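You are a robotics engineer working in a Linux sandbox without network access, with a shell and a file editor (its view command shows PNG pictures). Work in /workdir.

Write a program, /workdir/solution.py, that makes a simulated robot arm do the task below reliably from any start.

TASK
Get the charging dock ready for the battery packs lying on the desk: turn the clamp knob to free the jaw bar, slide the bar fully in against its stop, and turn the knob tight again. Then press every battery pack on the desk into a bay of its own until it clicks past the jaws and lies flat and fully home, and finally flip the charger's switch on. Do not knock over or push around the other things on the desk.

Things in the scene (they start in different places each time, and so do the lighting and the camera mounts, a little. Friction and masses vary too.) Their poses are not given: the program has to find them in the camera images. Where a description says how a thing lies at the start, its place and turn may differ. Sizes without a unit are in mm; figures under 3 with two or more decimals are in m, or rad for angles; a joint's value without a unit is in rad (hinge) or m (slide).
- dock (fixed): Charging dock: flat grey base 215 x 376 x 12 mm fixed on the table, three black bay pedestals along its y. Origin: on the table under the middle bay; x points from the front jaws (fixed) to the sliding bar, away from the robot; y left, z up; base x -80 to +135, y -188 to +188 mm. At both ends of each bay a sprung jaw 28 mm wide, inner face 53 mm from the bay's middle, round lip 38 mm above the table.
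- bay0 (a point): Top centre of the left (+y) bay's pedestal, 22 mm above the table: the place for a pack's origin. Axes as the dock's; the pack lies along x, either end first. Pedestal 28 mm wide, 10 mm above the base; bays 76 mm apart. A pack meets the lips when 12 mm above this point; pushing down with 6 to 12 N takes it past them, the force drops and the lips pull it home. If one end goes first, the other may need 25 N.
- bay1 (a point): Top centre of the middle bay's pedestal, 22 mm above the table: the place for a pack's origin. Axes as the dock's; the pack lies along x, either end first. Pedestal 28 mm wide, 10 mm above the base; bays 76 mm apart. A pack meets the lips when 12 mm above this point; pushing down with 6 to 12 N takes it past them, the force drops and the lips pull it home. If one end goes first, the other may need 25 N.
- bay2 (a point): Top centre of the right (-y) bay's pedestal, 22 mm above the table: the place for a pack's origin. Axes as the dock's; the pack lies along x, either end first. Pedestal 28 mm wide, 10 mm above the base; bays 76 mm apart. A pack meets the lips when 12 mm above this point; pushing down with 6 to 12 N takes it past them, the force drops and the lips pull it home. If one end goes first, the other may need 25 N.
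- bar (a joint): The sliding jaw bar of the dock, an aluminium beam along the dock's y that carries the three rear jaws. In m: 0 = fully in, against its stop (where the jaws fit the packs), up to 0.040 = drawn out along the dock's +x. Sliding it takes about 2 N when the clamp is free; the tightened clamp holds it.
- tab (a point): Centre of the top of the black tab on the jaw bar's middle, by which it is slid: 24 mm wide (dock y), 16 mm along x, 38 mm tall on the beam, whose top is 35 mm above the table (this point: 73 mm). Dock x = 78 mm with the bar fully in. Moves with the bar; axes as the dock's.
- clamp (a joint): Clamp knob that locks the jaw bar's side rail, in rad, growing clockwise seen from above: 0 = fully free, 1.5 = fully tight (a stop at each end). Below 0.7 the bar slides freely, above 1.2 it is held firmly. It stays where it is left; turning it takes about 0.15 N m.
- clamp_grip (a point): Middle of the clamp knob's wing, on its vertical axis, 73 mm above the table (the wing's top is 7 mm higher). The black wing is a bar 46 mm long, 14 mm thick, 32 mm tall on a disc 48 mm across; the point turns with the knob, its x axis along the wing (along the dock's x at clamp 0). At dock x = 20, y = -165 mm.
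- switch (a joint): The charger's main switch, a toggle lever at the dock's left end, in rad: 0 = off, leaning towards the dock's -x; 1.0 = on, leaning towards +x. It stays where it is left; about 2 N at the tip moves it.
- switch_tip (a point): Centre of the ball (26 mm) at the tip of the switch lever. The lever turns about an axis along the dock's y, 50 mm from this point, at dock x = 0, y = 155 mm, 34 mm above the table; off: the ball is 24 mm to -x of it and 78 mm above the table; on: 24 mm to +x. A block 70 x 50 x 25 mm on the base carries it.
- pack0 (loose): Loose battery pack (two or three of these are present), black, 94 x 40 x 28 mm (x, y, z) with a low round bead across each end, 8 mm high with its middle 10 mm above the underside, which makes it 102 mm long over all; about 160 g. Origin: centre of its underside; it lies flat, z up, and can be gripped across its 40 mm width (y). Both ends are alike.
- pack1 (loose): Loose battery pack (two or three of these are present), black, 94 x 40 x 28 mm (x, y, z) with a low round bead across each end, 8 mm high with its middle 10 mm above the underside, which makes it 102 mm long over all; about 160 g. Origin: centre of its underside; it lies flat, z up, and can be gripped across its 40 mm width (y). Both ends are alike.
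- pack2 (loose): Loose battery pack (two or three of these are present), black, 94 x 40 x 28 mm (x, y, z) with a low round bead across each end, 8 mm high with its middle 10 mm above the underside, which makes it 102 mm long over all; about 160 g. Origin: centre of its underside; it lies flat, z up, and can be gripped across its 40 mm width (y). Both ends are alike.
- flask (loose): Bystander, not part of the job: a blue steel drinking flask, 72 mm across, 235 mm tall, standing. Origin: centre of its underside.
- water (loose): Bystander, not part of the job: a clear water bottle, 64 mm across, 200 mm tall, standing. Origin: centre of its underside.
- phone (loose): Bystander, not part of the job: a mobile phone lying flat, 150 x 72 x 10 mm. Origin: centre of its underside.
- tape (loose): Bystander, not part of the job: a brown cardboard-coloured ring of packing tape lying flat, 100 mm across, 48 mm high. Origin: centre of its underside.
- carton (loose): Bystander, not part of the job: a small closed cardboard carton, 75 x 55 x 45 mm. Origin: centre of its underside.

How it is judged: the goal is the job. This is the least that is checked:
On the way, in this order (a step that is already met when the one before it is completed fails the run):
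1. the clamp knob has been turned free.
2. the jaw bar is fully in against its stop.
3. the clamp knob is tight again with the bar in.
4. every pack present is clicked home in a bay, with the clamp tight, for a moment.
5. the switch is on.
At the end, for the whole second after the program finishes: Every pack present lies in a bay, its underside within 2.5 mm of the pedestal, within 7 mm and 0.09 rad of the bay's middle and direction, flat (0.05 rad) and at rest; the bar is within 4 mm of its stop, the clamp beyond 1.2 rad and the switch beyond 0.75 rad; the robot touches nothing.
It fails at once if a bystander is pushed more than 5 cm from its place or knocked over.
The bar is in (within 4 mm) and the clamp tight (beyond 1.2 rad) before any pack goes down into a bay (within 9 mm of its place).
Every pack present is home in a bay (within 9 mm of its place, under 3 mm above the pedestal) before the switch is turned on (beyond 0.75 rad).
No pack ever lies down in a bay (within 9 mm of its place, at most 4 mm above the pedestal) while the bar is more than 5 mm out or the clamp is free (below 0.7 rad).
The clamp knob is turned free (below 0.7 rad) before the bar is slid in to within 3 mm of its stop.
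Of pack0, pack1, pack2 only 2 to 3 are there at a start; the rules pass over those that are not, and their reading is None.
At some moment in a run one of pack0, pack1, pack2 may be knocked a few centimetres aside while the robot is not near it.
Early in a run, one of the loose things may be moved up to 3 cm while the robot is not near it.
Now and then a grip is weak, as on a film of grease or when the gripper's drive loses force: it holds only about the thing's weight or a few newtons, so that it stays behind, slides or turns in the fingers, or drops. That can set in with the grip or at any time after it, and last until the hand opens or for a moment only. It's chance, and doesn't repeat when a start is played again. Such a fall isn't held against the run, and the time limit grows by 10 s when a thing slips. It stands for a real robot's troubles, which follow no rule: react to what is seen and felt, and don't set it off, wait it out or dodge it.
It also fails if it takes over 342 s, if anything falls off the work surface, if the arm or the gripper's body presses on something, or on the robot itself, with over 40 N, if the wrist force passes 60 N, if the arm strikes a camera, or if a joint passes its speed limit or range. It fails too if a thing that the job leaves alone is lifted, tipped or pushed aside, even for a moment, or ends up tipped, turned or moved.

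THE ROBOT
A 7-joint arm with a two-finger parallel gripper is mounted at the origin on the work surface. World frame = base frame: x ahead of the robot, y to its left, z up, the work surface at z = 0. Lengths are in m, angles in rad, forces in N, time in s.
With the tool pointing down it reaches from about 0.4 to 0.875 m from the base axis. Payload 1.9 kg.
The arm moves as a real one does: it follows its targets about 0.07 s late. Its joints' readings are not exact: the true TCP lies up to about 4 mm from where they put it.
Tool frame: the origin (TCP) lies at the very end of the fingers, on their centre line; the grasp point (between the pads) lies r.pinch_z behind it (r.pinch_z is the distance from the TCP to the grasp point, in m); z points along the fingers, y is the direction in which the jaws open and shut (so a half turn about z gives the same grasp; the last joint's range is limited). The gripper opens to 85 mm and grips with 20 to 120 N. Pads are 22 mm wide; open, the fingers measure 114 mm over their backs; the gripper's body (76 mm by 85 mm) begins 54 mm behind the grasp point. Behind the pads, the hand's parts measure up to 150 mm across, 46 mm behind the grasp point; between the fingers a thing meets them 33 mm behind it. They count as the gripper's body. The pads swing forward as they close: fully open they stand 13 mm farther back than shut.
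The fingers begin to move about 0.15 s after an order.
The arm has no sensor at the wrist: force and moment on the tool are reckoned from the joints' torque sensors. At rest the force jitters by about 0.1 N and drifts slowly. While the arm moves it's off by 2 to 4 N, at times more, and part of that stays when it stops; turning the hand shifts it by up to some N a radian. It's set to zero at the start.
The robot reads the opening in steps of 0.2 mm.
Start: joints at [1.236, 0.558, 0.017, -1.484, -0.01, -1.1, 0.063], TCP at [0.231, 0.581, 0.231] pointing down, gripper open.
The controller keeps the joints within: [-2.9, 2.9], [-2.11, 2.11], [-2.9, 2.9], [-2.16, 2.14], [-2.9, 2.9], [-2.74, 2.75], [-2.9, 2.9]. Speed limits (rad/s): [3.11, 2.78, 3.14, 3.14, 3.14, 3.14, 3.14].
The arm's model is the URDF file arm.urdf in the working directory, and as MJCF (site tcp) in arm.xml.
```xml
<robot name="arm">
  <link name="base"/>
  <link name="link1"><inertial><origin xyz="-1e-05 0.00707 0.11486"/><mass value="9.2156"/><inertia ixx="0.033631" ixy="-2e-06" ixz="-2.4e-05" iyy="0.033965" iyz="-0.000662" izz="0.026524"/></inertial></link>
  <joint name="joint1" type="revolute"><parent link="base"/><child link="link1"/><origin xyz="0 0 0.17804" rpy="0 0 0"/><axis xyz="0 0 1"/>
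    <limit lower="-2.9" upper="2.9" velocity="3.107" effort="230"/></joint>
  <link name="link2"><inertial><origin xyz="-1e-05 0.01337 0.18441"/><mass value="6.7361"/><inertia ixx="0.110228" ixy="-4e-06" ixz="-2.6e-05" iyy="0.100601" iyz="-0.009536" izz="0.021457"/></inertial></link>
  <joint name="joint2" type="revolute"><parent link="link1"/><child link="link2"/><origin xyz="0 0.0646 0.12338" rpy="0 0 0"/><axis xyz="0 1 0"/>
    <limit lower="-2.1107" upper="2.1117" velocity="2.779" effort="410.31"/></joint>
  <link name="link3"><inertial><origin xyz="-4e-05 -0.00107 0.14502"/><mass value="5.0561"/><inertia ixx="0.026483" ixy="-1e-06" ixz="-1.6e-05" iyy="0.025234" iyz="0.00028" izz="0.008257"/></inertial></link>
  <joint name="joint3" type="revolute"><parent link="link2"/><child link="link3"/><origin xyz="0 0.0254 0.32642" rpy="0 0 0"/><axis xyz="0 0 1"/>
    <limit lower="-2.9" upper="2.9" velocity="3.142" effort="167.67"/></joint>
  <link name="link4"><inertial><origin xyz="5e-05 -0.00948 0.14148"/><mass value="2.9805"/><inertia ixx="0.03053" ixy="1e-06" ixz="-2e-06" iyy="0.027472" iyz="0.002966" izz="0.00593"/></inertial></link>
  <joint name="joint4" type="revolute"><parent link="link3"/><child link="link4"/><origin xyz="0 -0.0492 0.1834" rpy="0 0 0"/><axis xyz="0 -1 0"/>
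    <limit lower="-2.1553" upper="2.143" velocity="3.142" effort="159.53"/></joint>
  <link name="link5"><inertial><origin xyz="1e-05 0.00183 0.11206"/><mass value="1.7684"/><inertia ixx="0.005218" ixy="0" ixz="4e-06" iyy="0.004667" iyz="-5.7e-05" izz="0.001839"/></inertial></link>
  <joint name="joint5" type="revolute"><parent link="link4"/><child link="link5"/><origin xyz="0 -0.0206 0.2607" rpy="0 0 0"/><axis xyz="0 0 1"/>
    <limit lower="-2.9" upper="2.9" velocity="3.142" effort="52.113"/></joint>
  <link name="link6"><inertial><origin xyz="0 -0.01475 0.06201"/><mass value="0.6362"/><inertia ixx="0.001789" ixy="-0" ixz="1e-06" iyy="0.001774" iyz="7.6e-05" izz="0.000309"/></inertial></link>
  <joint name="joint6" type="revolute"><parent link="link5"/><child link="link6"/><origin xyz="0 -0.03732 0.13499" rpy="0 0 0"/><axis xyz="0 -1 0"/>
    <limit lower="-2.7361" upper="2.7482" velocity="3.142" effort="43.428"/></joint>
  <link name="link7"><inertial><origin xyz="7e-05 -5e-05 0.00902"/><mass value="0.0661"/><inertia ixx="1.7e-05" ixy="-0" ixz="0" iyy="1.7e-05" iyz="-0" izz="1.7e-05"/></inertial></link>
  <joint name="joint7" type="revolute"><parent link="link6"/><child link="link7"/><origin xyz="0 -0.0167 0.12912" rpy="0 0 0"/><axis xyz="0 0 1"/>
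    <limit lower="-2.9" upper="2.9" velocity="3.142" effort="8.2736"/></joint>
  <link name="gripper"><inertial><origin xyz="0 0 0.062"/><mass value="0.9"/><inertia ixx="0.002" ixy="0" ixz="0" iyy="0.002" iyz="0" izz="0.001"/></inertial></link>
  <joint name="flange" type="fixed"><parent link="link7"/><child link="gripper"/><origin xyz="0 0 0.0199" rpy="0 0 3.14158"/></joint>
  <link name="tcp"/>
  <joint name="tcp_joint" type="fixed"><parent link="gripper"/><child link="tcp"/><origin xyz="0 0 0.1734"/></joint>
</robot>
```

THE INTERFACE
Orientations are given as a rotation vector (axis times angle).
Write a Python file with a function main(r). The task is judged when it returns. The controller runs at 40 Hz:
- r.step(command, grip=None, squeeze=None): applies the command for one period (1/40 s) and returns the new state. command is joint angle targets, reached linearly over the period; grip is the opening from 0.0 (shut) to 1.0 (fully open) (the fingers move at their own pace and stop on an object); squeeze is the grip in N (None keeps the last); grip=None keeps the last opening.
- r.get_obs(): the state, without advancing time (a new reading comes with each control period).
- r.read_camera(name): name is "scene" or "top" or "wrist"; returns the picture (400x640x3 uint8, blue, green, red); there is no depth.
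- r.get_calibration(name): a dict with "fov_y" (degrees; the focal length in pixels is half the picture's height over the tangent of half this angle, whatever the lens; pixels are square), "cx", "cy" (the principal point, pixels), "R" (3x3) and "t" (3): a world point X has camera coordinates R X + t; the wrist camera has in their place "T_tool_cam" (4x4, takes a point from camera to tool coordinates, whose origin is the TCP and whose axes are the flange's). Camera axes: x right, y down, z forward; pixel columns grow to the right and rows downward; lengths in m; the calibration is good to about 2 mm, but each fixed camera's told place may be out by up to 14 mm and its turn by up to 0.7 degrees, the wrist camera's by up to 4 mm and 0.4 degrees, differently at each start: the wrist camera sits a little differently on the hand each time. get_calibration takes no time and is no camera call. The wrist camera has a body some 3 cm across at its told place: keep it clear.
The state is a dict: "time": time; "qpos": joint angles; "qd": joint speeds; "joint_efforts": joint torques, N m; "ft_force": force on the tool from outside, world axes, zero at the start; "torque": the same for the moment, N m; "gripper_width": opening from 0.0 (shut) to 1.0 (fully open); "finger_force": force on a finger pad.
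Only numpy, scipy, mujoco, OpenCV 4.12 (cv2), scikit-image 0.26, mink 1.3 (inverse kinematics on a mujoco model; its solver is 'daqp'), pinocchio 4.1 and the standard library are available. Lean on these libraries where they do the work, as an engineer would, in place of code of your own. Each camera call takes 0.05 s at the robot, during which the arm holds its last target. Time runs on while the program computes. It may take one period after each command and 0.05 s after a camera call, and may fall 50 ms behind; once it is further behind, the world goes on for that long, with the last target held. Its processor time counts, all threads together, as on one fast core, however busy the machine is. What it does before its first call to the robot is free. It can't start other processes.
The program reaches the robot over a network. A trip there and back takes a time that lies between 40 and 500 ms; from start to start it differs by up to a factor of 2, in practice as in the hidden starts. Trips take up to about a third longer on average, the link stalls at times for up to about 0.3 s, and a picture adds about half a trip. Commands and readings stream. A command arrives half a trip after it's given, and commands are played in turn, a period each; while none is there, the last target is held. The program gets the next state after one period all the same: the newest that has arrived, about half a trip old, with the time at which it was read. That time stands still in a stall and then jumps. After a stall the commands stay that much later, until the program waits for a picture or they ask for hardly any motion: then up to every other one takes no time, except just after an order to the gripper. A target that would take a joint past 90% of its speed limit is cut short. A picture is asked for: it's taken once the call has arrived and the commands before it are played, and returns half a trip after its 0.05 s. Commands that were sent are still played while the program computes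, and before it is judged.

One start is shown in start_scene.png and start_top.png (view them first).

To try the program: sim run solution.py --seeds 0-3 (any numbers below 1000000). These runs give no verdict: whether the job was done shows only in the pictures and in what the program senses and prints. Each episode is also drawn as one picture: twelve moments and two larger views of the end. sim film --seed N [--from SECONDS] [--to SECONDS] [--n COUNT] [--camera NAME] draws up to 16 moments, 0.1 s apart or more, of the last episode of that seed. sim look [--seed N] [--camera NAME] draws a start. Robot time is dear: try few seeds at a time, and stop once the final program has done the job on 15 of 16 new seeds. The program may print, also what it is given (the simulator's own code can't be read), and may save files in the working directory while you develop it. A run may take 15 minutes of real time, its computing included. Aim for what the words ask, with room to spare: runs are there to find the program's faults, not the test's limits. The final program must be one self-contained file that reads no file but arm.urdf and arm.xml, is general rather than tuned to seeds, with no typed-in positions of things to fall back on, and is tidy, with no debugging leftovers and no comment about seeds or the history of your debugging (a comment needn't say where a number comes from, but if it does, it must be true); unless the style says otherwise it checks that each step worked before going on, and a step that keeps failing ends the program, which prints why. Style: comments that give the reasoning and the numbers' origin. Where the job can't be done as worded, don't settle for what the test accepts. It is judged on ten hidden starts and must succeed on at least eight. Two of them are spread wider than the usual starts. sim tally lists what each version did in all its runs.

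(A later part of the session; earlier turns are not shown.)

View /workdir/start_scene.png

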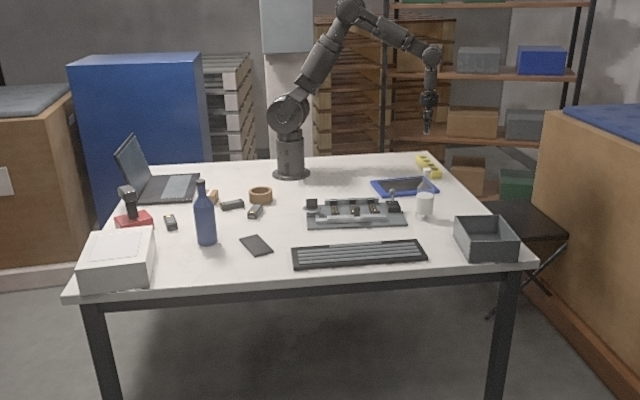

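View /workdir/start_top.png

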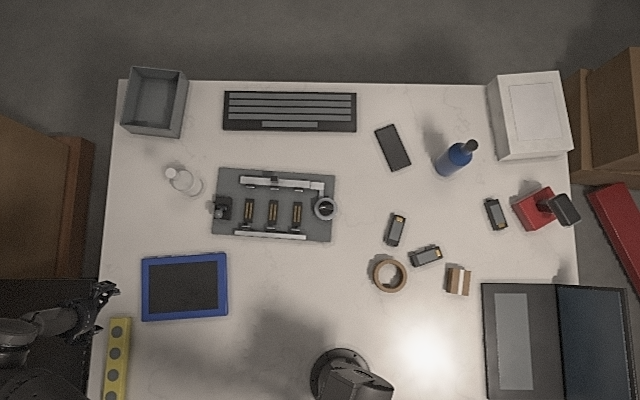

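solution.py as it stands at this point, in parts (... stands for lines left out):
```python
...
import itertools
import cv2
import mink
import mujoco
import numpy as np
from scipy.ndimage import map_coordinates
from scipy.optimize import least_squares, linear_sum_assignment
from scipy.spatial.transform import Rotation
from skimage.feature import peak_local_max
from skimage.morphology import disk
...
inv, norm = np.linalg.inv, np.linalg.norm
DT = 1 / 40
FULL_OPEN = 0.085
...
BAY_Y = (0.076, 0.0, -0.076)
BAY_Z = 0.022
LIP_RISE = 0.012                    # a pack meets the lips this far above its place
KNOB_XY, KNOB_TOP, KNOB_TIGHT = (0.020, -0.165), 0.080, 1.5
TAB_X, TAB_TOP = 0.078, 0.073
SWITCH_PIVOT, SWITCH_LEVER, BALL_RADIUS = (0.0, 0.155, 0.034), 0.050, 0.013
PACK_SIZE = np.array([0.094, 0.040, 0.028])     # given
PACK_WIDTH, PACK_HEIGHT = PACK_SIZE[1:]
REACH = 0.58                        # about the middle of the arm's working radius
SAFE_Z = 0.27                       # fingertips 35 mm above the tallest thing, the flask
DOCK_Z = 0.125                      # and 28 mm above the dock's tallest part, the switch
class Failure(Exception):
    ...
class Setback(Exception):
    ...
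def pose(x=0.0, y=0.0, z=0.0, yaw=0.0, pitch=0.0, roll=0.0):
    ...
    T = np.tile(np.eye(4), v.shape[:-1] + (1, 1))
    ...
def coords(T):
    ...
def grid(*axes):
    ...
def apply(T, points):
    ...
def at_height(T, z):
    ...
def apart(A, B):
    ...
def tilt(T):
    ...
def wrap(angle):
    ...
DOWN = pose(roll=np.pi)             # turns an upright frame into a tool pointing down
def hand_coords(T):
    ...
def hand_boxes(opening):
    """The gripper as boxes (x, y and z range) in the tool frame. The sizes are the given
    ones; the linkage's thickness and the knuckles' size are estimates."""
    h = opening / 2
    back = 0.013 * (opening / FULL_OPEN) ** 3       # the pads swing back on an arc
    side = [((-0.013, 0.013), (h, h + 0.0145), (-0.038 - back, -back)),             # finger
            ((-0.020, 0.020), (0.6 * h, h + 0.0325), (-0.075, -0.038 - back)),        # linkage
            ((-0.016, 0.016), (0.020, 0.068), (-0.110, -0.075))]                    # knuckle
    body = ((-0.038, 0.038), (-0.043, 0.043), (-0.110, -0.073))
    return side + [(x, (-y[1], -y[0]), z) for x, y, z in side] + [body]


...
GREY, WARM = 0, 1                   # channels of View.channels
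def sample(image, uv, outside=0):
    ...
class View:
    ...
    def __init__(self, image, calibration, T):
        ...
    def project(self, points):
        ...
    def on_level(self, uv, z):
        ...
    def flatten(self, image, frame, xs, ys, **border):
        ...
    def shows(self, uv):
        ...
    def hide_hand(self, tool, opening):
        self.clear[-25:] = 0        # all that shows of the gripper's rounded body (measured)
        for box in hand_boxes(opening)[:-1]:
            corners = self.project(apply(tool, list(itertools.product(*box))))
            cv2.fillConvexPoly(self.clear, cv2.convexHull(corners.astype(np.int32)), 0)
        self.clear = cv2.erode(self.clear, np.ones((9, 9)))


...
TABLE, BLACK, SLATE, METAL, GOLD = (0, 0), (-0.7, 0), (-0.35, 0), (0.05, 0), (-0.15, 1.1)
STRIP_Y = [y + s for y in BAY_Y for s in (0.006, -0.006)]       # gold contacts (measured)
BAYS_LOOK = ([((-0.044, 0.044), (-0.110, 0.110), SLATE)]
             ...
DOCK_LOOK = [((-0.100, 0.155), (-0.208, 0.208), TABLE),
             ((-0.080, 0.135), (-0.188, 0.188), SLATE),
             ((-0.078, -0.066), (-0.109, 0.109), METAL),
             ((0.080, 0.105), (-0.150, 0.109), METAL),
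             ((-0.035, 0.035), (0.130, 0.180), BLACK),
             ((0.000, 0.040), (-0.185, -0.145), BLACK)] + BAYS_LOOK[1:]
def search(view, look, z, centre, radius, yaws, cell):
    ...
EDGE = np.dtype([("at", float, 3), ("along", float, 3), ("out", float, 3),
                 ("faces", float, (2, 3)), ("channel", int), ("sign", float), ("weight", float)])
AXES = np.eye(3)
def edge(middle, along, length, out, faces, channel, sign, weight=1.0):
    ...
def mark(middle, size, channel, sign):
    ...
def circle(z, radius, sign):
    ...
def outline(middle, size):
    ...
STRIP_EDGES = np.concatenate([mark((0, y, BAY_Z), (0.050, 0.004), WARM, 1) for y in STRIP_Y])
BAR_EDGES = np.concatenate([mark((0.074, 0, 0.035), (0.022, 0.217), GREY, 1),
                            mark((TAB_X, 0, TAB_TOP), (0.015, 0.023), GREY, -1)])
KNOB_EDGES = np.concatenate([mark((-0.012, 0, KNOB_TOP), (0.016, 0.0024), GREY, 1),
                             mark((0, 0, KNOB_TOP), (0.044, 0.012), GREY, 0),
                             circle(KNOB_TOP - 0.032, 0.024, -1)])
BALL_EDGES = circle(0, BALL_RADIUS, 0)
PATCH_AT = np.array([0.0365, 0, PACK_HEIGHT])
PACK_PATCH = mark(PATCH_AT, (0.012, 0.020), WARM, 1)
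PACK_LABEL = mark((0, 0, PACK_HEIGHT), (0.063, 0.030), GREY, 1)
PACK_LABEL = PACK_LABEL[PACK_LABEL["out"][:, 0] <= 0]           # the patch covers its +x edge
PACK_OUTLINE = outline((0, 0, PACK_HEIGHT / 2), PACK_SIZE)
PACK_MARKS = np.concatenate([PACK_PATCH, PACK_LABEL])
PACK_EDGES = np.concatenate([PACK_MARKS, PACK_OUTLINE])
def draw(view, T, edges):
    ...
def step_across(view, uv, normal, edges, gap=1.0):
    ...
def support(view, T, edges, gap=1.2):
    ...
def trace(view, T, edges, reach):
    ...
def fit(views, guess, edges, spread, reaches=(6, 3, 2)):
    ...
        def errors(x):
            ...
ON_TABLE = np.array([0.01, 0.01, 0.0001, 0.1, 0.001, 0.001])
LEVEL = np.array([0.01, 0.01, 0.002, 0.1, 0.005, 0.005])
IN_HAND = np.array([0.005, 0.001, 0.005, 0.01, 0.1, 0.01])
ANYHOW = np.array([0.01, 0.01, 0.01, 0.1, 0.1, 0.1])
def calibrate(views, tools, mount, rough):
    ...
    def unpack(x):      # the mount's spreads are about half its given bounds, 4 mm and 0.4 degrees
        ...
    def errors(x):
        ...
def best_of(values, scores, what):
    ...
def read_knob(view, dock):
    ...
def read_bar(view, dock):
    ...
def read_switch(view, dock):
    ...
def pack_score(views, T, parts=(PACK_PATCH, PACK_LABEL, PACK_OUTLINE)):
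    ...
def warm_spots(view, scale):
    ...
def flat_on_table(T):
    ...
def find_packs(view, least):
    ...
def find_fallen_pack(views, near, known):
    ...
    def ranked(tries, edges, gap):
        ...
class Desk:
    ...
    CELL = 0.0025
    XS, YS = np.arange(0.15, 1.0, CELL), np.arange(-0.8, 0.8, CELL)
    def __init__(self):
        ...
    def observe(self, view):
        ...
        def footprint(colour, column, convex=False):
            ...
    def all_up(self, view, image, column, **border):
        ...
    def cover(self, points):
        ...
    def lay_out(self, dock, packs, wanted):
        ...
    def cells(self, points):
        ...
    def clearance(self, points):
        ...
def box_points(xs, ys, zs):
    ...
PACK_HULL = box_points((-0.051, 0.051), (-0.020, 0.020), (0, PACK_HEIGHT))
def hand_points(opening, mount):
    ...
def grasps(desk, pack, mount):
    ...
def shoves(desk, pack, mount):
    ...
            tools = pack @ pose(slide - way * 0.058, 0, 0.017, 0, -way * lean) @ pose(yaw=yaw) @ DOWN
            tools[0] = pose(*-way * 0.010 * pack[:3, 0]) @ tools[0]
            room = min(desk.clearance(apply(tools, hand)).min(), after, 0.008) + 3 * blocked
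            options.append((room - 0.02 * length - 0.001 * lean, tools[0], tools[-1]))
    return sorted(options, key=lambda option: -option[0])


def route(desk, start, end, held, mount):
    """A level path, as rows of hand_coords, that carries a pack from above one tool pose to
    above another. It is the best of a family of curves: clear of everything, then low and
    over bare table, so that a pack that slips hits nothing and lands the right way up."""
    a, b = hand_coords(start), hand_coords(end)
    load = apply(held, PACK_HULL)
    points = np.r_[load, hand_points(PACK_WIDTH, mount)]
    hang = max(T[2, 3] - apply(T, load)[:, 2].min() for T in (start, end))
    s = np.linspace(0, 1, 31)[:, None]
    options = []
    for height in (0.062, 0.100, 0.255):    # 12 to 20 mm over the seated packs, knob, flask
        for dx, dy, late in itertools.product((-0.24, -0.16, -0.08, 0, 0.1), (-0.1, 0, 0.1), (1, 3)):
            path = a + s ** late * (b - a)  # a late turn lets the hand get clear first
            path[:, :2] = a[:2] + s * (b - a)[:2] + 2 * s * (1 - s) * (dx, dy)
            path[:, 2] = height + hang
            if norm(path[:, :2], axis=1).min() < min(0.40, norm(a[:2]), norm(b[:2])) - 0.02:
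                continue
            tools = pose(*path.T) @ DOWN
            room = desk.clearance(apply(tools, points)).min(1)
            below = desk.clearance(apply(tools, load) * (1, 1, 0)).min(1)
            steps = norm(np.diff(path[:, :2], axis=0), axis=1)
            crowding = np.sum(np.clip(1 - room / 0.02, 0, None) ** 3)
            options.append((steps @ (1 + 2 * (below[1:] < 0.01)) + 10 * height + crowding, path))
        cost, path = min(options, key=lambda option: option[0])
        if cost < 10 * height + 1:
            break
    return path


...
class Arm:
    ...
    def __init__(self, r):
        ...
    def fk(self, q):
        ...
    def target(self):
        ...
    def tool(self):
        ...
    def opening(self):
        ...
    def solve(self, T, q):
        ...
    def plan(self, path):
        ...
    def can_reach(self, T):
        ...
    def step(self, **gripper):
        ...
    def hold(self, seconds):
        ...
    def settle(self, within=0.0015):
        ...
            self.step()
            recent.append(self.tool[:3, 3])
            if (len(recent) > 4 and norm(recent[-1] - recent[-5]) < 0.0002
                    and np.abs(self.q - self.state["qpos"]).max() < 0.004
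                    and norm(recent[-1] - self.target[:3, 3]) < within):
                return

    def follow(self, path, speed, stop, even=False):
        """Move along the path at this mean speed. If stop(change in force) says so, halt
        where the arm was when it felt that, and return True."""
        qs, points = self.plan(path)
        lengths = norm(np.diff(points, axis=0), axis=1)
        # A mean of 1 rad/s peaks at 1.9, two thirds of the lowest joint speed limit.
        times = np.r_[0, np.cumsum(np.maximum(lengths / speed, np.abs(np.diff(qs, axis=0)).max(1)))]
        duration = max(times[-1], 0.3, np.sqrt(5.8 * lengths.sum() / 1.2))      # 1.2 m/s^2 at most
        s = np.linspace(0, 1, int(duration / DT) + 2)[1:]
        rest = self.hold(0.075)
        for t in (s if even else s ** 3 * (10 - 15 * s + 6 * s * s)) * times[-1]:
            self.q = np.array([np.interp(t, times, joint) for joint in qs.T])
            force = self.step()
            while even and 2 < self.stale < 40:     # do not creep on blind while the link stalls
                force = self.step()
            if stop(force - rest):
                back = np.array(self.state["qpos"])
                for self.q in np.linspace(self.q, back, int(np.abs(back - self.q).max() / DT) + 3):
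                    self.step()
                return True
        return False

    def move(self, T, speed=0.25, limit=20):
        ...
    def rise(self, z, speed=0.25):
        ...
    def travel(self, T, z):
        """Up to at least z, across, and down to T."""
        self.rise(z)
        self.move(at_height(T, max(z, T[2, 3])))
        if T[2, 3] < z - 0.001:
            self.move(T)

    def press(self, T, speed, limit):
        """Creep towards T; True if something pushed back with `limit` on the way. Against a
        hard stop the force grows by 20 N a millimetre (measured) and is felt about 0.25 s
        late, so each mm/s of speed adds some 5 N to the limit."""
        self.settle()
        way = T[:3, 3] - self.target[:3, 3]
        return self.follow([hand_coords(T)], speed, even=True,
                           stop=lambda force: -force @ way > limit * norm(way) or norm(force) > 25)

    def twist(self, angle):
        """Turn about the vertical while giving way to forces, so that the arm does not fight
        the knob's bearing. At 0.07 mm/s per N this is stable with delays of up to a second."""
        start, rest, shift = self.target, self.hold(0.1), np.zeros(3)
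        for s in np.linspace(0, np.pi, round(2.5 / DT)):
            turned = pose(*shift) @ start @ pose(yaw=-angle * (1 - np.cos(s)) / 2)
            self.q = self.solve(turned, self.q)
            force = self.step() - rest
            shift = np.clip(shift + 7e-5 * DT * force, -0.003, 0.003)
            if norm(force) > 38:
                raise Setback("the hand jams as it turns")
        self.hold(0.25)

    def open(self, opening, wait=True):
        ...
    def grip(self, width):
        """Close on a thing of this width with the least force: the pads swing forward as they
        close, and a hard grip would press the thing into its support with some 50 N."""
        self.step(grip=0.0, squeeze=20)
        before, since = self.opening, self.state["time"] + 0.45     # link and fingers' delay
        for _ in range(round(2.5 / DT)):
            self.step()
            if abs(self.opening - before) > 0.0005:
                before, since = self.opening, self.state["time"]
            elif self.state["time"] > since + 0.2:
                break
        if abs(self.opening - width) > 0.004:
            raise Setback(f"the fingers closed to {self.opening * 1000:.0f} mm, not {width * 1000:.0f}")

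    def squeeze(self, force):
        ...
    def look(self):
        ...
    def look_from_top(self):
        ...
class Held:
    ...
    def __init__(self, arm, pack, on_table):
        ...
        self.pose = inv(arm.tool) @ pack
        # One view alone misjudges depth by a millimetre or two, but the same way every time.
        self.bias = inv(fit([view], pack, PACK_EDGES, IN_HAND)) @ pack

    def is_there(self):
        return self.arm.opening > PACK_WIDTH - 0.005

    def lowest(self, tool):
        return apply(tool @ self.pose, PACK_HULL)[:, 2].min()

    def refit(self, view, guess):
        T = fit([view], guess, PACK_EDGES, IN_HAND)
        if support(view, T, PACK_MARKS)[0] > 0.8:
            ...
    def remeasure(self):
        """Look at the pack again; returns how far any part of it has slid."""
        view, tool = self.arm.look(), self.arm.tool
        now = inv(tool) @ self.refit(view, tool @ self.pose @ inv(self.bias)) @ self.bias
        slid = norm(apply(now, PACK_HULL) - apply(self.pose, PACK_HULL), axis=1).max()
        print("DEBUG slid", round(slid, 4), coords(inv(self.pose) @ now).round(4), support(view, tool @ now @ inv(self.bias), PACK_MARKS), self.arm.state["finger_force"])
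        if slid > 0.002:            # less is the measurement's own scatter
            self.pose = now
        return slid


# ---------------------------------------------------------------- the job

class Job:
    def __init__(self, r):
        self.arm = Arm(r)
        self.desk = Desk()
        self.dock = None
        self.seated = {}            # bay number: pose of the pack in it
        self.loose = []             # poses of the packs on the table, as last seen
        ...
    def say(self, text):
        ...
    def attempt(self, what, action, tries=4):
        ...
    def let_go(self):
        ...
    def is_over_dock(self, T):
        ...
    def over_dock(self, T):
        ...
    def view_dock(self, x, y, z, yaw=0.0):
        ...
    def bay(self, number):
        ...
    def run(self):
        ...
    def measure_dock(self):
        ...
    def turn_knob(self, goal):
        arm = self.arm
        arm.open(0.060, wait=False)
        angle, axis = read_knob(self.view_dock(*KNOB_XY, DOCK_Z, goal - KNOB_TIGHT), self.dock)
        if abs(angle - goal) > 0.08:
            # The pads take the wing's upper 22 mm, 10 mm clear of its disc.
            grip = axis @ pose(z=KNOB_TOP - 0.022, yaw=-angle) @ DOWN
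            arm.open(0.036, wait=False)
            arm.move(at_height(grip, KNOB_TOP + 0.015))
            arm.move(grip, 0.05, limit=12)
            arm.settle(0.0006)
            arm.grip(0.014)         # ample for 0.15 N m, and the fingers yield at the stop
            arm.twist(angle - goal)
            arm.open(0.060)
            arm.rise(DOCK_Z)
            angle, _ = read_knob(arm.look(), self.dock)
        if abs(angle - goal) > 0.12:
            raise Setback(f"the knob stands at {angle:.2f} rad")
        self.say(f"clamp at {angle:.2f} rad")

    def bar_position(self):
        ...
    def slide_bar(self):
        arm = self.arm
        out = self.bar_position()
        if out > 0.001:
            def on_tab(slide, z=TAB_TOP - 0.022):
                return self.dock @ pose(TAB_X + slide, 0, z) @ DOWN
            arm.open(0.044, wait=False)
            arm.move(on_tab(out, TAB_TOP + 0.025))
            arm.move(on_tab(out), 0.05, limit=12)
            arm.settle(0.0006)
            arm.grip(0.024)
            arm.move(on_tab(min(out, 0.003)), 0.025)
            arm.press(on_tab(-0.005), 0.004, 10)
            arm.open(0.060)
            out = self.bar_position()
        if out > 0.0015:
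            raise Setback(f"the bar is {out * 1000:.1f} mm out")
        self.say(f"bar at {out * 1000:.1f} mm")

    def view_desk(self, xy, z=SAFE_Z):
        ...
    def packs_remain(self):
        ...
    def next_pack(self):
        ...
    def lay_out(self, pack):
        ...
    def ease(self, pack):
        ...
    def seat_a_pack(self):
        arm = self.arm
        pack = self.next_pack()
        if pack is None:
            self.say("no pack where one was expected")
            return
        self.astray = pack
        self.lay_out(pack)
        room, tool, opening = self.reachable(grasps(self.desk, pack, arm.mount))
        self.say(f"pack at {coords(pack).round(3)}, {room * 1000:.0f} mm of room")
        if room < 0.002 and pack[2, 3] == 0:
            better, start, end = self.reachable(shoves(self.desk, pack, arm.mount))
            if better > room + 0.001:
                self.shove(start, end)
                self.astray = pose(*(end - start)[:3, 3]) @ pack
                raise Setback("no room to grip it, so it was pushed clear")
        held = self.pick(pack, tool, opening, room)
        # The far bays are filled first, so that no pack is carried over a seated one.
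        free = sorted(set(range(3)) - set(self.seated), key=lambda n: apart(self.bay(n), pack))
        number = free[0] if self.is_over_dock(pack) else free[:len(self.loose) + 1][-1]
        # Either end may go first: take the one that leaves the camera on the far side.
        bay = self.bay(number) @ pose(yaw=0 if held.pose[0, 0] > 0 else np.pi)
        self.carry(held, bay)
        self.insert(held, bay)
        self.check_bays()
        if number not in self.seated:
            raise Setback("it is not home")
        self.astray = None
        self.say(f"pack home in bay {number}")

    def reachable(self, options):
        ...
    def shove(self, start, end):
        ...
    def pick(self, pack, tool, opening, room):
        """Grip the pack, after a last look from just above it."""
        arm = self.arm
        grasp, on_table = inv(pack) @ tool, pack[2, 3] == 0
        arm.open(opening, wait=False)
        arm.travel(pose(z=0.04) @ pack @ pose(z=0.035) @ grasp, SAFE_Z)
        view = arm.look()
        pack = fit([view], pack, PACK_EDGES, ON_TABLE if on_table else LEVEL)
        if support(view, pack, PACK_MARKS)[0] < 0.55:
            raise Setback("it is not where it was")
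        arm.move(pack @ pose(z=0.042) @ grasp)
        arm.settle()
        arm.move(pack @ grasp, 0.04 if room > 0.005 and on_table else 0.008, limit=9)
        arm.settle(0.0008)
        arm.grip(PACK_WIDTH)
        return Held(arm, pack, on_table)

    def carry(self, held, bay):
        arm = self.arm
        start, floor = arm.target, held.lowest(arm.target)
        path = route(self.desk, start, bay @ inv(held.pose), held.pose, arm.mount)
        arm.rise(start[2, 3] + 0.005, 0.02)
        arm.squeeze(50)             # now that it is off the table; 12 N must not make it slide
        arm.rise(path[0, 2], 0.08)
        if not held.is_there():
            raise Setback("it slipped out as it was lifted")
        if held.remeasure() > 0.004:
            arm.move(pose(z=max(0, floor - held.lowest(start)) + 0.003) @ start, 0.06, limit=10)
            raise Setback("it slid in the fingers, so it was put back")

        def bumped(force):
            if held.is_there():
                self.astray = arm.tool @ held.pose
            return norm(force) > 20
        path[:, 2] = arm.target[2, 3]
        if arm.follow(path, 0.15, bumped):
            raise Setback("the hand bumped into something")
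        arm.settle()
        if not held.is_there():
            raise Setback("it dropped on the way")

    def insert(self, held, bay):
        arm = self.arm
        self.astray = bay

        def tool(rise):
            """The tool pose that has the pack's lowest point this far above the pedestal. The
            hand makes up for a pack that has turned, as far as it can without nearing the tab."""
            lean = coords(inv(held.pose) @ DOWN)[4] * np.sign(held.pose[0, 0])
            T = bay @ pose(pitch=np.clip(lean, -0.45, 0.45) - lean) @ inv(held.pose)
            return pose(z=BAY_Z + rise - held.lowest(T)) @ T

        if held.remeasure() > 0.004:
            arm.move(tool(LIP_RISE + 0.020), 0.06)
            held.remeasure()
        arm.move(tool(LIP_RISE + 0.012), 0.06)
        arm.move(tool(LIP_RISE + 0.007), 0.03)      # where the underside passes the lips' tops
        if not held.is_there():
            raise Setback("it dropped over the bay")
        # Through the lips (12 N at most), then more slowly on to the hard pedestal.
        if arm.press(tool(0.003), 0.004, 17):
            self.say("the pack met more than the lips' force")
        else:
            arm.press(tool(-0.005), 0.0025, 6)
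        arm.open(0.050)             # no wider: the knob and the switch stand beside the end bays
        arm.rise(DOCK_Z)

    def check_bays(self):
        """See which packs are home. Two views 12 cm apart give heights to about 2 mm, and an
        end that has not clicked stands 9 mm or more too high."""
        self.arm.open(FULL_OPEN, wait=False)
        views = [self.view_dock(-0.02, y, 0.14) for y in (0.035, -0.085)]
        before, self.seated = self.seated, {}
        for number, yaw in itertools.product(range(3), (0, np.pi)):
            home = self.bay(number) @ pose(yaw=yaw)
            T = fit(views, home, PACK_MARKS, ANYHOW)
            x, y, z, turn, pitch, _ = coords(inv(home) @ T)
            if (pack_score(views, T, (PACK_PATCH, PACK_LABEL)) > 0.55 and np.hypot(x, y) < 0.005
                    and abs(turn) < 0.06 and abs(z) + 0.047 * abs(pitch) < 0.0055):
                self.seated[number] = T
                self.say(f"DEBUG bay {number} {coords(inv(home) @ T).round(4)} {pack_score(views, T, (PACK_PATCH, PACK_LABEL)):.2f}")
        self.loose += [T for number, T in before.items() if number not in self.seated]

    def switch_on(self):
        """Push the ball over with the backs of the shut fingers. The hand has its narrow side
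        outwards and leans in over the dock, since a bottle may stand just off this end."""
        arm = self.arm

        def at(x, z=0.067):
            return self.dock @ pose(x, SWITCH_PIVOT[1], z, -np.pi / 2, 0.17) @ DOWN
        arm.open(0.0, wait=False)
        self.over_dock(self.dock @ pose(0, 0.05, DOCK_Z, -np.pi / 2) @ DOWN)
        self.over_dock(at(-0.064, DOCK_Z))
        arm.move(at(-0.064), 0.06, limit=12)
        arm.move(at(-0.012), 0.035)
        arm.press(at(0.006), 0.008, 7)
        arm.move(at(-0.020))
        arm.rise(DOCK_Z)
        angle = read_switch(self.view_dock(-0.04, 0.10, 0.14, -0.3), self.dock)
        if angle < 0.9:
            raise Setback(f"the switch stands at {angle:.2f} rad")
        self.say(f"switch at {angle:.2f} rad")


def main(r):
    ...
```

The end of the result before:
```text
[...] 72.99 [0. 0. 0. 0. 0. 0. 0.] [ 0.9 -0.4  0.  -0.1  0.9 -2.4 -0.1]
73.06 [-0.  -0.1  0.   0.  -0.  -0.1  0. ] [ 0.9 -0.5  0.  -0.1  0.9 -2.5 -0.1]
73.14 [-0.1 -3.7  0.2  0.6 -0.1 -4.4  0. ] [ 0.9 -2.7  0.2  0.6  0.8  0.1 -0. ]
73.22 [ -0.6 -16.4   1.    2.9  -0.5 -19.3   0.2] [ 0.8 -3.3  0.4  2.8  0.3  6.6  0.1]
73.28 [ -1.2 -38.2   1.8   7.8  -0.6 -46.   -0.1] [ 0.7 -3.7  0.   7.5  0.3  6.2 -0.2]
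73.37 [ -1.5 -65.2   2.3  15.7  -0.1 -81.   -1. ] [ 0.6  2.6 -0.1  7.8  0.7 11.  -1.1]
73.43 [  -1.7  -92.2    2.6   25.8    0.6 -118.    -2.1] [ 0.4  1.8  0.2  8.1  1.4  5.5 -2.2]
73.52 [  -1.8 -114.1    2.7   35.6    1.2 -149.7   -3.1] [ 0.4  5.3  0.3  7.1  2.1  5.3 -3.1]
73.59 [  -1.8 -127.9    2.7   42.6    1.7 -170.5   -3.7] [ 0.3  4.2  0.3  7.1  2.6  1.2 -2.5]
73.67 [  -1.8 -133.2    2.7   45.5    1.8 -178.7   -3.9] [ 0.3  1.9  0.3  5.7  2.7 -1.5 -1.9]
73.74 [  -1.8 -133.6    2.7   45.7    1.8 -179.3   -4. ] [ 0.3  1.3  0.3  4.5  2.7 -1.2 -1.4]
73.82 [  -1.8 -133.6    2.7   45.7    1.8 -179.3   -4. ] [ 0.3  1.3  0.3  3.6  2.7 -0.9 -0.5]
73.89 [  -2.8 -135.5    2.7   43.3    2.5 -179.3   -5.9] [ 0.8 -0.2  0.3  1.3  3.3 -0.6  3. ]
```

```bash
cd /workdir; cat > dev/ed.py <<'E'
s=open('solution.py').read()
def rep(a,b):
    global s
    assert s.count(a)==1,(s.count(a),a); s=s.replace(a,b)
def between(a,b,new):
    global s
    assert s.count(a)==1,(s.count(a),a)
    i=s.index(a); j=s.index(b,i); s=s[:i]+new+s[j:]
def save(): open('solution.py','w').write(s)
E
python - <<'E'
exec(open('dev/ed.py').read())
between("    side = [((-0.013","    body =",'''    side = [((-0.011, 0.011), (h, h + 0.0145), (-0.038 - back, -back)),             # finger
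            ((-0.014, 0.014), (h, h + 0.0325), (-0.075, -0.040 - back)),            # outer link
            ((-0.020, 0.020), (0.8 * h, h + 0.014), (-0.075, -0.052 - back)),       # inner link
            ((-0.016, 0.016), (0.020, 0.068), (-0.110, -0.075))]                    # knuckle
''')
rep("np.ones((9, 9))","np.ones((5, 5))")
rep('''stop, even=False):
        """Move along the path at this mean speed. If stop(change in force) says so, halt
        where the arm was when it felt that, and return True."""''','''stop, even=False, rest=None):
        """Move along the path at this mean speed. If stop(force) says so, halt where the arm
        was when it felt that, and return True. The force reading drifts and shifts with the
        pose, so it is counted from `rest`, by default its value at the start."""''')
rep("        rest = self.hold(0.075)\n","        rest = self.hold(0.075) if rest is None else rest\n")
rep("def press(self, T, speed, limit):","def press(self, T, speed, limit, rest=None):")
rep('''even=True,
                           stop=lambda force: -force @ way > limit * norm(way) or norm(force) > 25)''','''even=True, rest=rest,
                           stop=lambda force: -force @ way > limit * norm(way) or norm(force) > 35)

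    def edge_to(self, T, limit):
        """A move at close quarters. Joint friction bows a quick move by up to 6 mm (measured),
        a slow one by about 1 mm."""
        if self.follow([hand_coords(T)], 0.014, lambda force: norm(force) > limit, even=True):
            raise Setback("the hand bumped into something")''')
rep("def twist(self, angle):","def twist(self, angle, rest):")
rep("start, rest, shift = self.target, self.hold(0.1), np.zeros(3)","start, shift = self.target, np.zeros(3)")
rep('''into its support with some 50 N."""
''','''into its support with some 50 N.
        Returns the force reading from before the touch."""
        rest = self.hold(0.075)
''')
rep('''not {width * 1000:.0f}")
''','''not {width * 1000:.0f}")
        return rest
''')
rep('''            arm.grip(0.014)         # ample for 0.15 N m, and the fingers yield at the stop
            arm.twist(angle - goal)''','''            rest = arm.grip(0.014)  # ample for 0.15 N m, and the fingers yield at the stop
            arm.twist(angle - goal, rest)''')
between("            arm.grip(0.024)","            arm.open(0.060)\n            out",'''            rest = arm.grip(0.024)
            if not arm.press(on_tab(min(out, 0.002)), 0.008, 14, rest):
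                arm.press(on_tab(-0.005), 0.004, 10, rest)      # until the stop is felt
''')
between("        arm.move(pack @ grasp, 0.04 if","        arm.settle(0.0008)",'''        arm.edge_to(pack @ grasp, 8)
''')
between("        arm.rise(start[2, 3] + 0.005","        if not held.is_there():\n            raise Setback(\"it slipped",'''        arm.edge_to(pose(z=0.005) @ start, 35)
        arm.squeeze(50)             # now that it is off the table; 12 N must not make it slide
        if self.desk.clearance(apply(start, held.points())).min() < 0.012:
            arm.edge_to(pose(z=0.045) @ start, 25)
        arm.rise(path[0, 2], 0.08)
''')
rep('''        if held.remeasure() > 0.004:
            arm.move(pose(z=max(0, floor - held.lowest(start)) + 0.003) @ start, 0.06, limit=10)
''','''        if held.remeasure() > 0.006:
            back = pose(z=max(0, floor - held.lowest(start)) + 0.002) @ start
            arm.move(pose(z=0.025) @ back, 0.04, limit=10)
            arm.edge_to(back, 8)
''')
rep("route(self.desk, start, bay @ inv(held.pose), held.pose, arm.mount)","route(self.desk, start, bay @ inv(held.pose), held)")
rep("def route(desk, start, end, held, mount):","def route(desk, start, end, held):")
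rep('''    load = apply(held, PACK_HULL)
    points = np.r_[load, hand_points(PACK_WIDTH, mount)]
''','''    load, points = apply(held.pose, PACK_HULL), held.points()
''')
rep('''    def lowest(self''','''    def points(self):
        """The outside of pack and hand together, in the tool frame."""
        return np.r_[apply(self.pose, PACK_HULL), hand_points(PACK_WIDTH, self.arm.mount)]

    def lowest(self''')
between("        view, tool = self.arm.look(), self.arm.tool","\n\n# ---------------------------------------------------------------- the job",'''        view, tool = self.arm.look(), self.arm.tool
        seen = self.refit(view, tool @ self.pose @ inv(self.bias)) @ self.bias
        x, _, z, _, pitch, _ = coords(inv(tool @ self.pose) @ seen)
        before, now = self.pose, self.pose @ pose(x, 0, z, 0, pitch)
        # Changing light alone shifts the fit, mostly in ways that hardly show in the picture:
        # believe only a shift of 3 pixels, which is about 1 mm along the pack.
        uv, _, shown = draw(view, tool @ np.array([before, now]), PACK_MARKS)
        print("DEBUG slid", (norm(uv[1] - uv[0], axis=1) * shown[0]).max().round(1), np.round([x, z, pitch], 4), support(view, seen @ inv(self.bias), PACK_MARKS).round(2), round(self.arm.state["finger_force"]))
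        if (norm(uv[1] - uv[0], axis=1) * shown[0]).max() > 3:
            self.pose = now
        return norm(apply(self.pose, PACK_HULL) - apply(before, PACK_HULL), axis=1).max()
''')
rep('''beside the end bays
        arm.rise(DOCK_Z)''','''beside the end bays
        arm.edge_to(pose(z=0.018) @ arm.target, 25)
        arm.rise(DOCK_Z)''')
rep("        arm.move(tool(LIP_RISE + 0.007), 0.03)      # where the underside passes the lips' tops\n","        arm.edge_to(tool(LIP_RISE + 0.009), 10)     # the underside 2 mm above the lips' tops\n")
rep("tool(0.003), 0.004, 17)","tool(0.003), 0.004, 19)")
rep('''        self.check_bays()
        if number not in self.seated:
            raise Setback("it is not home")
        self.astray = None
''','''        self.seated[number] = self.check_home(bay)
        self.astray = None
''')
between("    def check_bays","    def switch_on",'''    def check_home(self, bay):
        """The pose of the pack in this bay, if it is home. Two views 10 cm apart give its height
        to about 1.5 mm; with one end not clicked it is some 5 mm high and slopes by 0.14 rad."""
        self.arm.open(FULL_OPEN, wait=False)
        middle = (inv(self.dock) @ bay)[1, 3] + self.arm.mount[1, 3]
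        views = [self.view_dock(-0.02, middle + side, DOCK_Z) for side in (0.05, -0.05)]
        pack = fit(views, bay, PACK_MARKS, ANYHOW * (1, 1, 1, 1, 1, 0.2), (5, 3, 2))
        x, y, z, turn, pitch, _ = coords(inv(bay) @ pack)
        self.say(f"DEBUG home {coords(inv(bay) @ pack).round(4)} {pack_score(views, pack, (PACK_PATCH, PACK_LABEL)):.2f}")
        if (pack_score(views, pack, (PACK_PATCH, PACK_LABEL)) < 0.6 or np.hypot(x, y) > 0.005
                or z > 0.003 or abs(turn) > 0.06 or abs(pitch) > 0.085):
            raise Setback("it is not home")
        return pack

''')
save()
E
cat > dev/drop.py <<'E'
# development wrapper: lets each pack fall once on its way, to exercise the recovery
exec(open('dev/rec.py').read())
rng=np.random.default_rng(); plain=ns['Job'].carry; done=set()
def carry(job,held,bay):
    R=job.arm.r; n=len(job.seated)
    if n in done: return plain(job,held,bay)
    D=np.linalg.inv(job.dock); y=rng.uniform(-0.24,(D@bay)[1,3]); st={'k':0}
    def step(q,**k):
        if st['k']==0 and (D@job.arm.target)[1,3]>y: st['k']=1; k=dict(grip=0.5); done.add(n); print('DROP at',round(y,3))
        elif st['k']:
            st['k']+=1
            if st['k']==10: k=dict(grip=0.0)
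        return Rec.step(R,q,**k)
    R.step=step
    try: return plain(job,held,bay)
    finally: del R.step
ns['Job'].carry=carry
E
time sim run dev/drop.py --seeds 0,5,19,25
```

```text
seed 0: ran (196.12 s, 5.18 s of it while the program computed)
  peaks (forces smoothed over 0.04 s; joint_speed as a share of its limit): {'wrist_N': 29.62, 'joint_speed': 0.58}
  printed:
      13.3 s  dock at [ 0.574   0.0857 -0.197 ], fit 0.41 px
      23.6 s  clamp at 0.13 rad
      37.7 s  bar at 0.5 mm
      47.4 s  clamp at 1.45 rad
      51.0 s  pack at [ 0.621 -0.243  0.     3.104  0.     0.   ], 9 mm of room
    DEBUG slid 1.0 [-0.0001 -0.0004  0.005 ] [0.84] 53
    DROP at -0.043
      68.0 s  seating a pack: it dropped on the way
      75.1 s  pack at [ 0.566  0.089  0.032  3.049 -0.207  0.018], 37 mm of room
    DEBUG slid 0.3 [ 0.     -0.0002 -0.0011] [0.88] 57
    DEBUG slid 1.2 [ 0.0005 -0.0007 -0.0134] [0.84] 57
     104.3 s  DEBUG home [-0.0007 -0.0006  0.0002  0.003   0.031   0.0103] 0.89
     104.3 s  pack home in bay 1
     107.3 s  pack at [ 0.518 -0.366  0.    -2.661  0.     0.   ], 41 mm of room
    DEBUG slid 0.4 [-0.0003  0.0002  0.0036] [0.85] 57
    DROP at 0.059
     122.8 s  seating a pack: it dropped on the way
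     129.5 s  pack at [ 0.577  0.155  0.033  3.016 -0.215  0.043], 8 mm of room
    DEBUG slid 0.7 [ 0.0003 -0.0005 -0.0066] [0.83] 55
    DEBUG slid 0.9 [ 0.0003 -0.0006 -0.0086] [0.83] 55
     158.4 s  DEBUG home [-0.0008 -0.0006  0.0001  0.0111  0.0302  0.0143] 0.89
     158.4 s  pack home in bay 0
     162.4 s  pack at [ 0.411 -0.487  0.    -0.829  0.     0.   ], 19 mm of room
    DEBUG slid 0.5 [ 0.0003  0.0001 -0.0053] [0.93] 49
    DROP at -0.113
     176.7 s  seating a pack: it dropped on the way
     183.4 s  no pack where one was expected
    Traceback (most recent call last):
      File "<string>", line 14, in main
      File "solution.py", line 956, in run
        raise Failure(f"only {len(self.seated)} of {self.count} packs could be found and seated")
    Failure: only 2 of 3 packs could be found and seated
    
    dev/rec_7955.pkl
seed 5: ran (187.18 s, 5.01 s of it while the program computed)
  peaks (forces smoothed over 0.04 s; joint_speed as a share of its limit): {'wrist_N': 30.76, 'joint_speed': 0.58}
  printed:
      13.3 s  dock at [ 0.5334  0.2174 -0.0903], fit 0.43 px
      23.2 s  clamp at 0.12 rad
      36.4 s  bar at -0.0 mm
      45.9 s  clamp at 1.50 rad
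      49.6 s  pack at [ 0.51  -0.068  0.     0.908  0.     0.   ], 50 mm of room
    DEBUG slid 1.0 [ 0.     -0.0005 -0.0033] [0.91] 57
    DROP at -0.076
      64.3 s  seating a pack: it dropped on the way
      72.1 s  pack at [ 0.483  0.182  0.031  0.115  0.189 -0.043], 54 mm of room
    DEBUG slid 0.6 [-0.0001 -0.0005  0.0053] [0.94] 51
    DEBUG slid 0.6 [ 0.0001 -0.0003  0.    ] [0.94] 51
     101.8 s  DEBUG home [ 0.0009  0.0016 -0.0004 -0.0025 -0.044  -0.0084] 0.89
     101.8 s  pack home in bay 2
     104.7 s  pack at [ 0.677 -0.186  0.     1.439  0.     0.   ], 52 mm of room
    DEBUG slid 0.6 [-0.0001 -0.0002  0.0025] [0.69] 52
    DROP at -0.151
     120.0 s  seating a pack: it dropped on the way
     127.5 s  no pack where one was expected
     131.5 s  pack at [ 0.473 -0.359  0.     1.097  0.     0.   ], 71 mm of room
    DEBUG slid 0.8 [-0.0003  0.      0.005 ] [0.85] 57
    DEBUG slid 1.1 [-0.0003 -0.0003  0.0036] [0.8] 57
     162.2 s  DEBUG home [-0.0006  0.0004 -0.0002  0.0013  0.0297  0.0116] 0.89
     162.2 s  pack home in bay 1
     184.8 s  switch at 1.00 rad
     185.7 s  done
    dev/rec_5970.pkl
seed 19: ran (131.57 s, 3.7 s of it while the program computed)
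  peaks (forces smoothed over 0.04 s; joint_speed as a share of its limit): {'wrist_N': 27.03, 'joint_speed': 0.59}
  printed:
      14.0 s  dock at [ 0.5557  0.0568 -0.1818], fit 0.42 px
      24.0 s  clamp at 0.14 rad
      38.4 s  bar at 0.1 mm
      48.3 s  clamp at 1.48 rad
      51.3 s  pack at [ 0.612 -0.245  0.     2.215  0.     0.   ], 58 mm of room
      62.6 s  seating a pack: it slipped out as it was lifted
      69.7 s  pack at [ 0.611 -0.246  0.     2.216  0.     0.   ], 60 mm of room
    DEBUG slid 0.4 [ 0.     -0.0003 -0.0002] [0.87] 57
    DROP at -0.168
      84.2 s  seating a pack: it dropped on the way
      91.3 s  pack at [ 0.464 -0.072  0.015  3.029  0.257  0.019], 15 mm of room
      95.3 s  seating a pack: a pose is out of reach
     102.6 s  pack at [ 0.464 -0.072  0.015  3.025  0.261 -0.008], 15 mm of room
     106.6 s  seating a pack: a pose is out of reach
     114.2 s  pack at [ 0.464 -0.072  0.015  3.025  0.262 -0.006], 15 mm of room
     117.9 s  seating a pack: a pose is out of reach
     125.4 s  pack at [ 0.464 -0.072  0.015  3.024  0.26  -0.004], 15 mm of room
     129.2 s  seating a pack: a pose is out of reach
    Traceback (most recent call last):
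      File "<string>", line 14, in main
      File "solution.py", line 954, in run
        self.attempt("seating a pack", self.seat_a_pack, tries=6)
        ~~~~~~~~~~~~^^^^^^^^^^^^^^^^^^^^^^^^^^^^^^^^^^^^^^^^^^^^^
      File "solution.py", line 916, in attempt
        raise Failure(f"{what} went wrong {tries} times")
    Failure: seating a pack went wrong 6 times
    
    dev/rec_5542.pkl
seed 25: stopped at 160.46 s: the force at the wrist passed 60 N (160.46 s, 3.65 s of it while the program computed)
  peaks (forces smoothed over 0.04 s; joint_speed as a share of its limit): {'wrist_N': 62.04, 'joint_speed': 0.58}
  printed:
      13.7 s  dock at [ 0.5144  0.0771 -0.0566], fit 0.40 px
      23.6 s  clamp at 0.08 rad
      34.9 s  bar at -0.0 mm
      44.8 s  clamp at 1.54 rad
      48.1 s  pack at [ 0.531 -0.191  0.    -2.197  0.     0.   ], 24 mm of room
    DEBUG slid 0.0 [-0.      0.      0.0001] [0.9] 57
    DROP at -0.036
      62.8 s  seating a pack: it dropped on the way
      70.1 s  pack at [ 0.452  0.075  0.042 -2.794  0.341  0.141], 92 mm of room
    DEBUG slid 0.9 [ 0.0002 -0.0005  0.0022] [0.9] 57
    DEBUG slid 1.1 [-0.     -0.0004  0.0072] [0.91] 57
     100.4 s  DEBUG home [-0.0021 -0.0003  0.0013 -0.0047 -0.0045  0.0005] 0.89
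     100.4 s  pack home in bay 1
     103.7 s  pack at [ 0.643 -0.245  0.    -1.664  0.     0.   ], 87 mm of room
    DEBUG slid 0.2 [ 0.0001  0.     -0.    ] [0.93] 51
    DROP at -0.122
     119.0 s  seating a pack: it dropped on the way
     126.1 s  no pack where one was expected
     129.3 s  pack at [ 0.484 -0.408  0.    -0.105  0.     0.   ], 65 mm of room
     139.2 s  seating a pack: it slipped out as it was lifted
     145.3 s  pack at [ 0.483 -0.407  0.    -0.107  0.     0.   ], 68 mm of room
    DEBUG slid 0.2 [ 0.0001 -0.     -0.    ] [0.93] 57
    DEBUG slid 0.9 [-0.0006 -0.0008  0.0103] [0.93] 57
     "solution.py", line 912, in attempt
        return action()
      File "solution.py", line 1108, in seat_a_pack
        self.insert(held, bay)
        ~~~~~~~~~~~^^^^^^^^^^^
      File "solution.py", line 1186, in insert
        arm.move(tool(LIP_RISE + 0.012), 0.06)
        ~~~~~~~~^^^^^^^^^^^^^^^^^^^^^^^^^^^^^^
      File "solution.py", line 758, in move
        if self.follow([hand_coords(T)], speed, lambda force: norm(force) > limit):
           ~~~~~~~~~~~^^^^^^^^^^^^^^^^^^^^^^^^^^^^^^^^^^^^^^^^^^^^^^^^^^^^^^^^^^^^
      File "solution.py", line 752, in follow
        self.step()
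        ~~~~~~~~~^^
      File "solution.py", line 713, in step
        before, self.state = self.state["time"], self.r.step(self.q, **gripper)
                                                 ~~~~~~~~~~~^^^^^^^^^^^^^^^^^^^
      File "<string>", line 9, in step
    Over: ended
seed 0 drawn, picture: /workdir/pics/film_10_0.png
seed 5 drawn, picture: /workdir/pics/film_10_5.png
seed 19 drawn, picture: /workdir/pics/film_10_19.png
seed 25 drawn, picture: /workdir/pics/film_10_25.png
4 run

real	3m20.162s
user	0m0.022s
sys	0m0.009s
```

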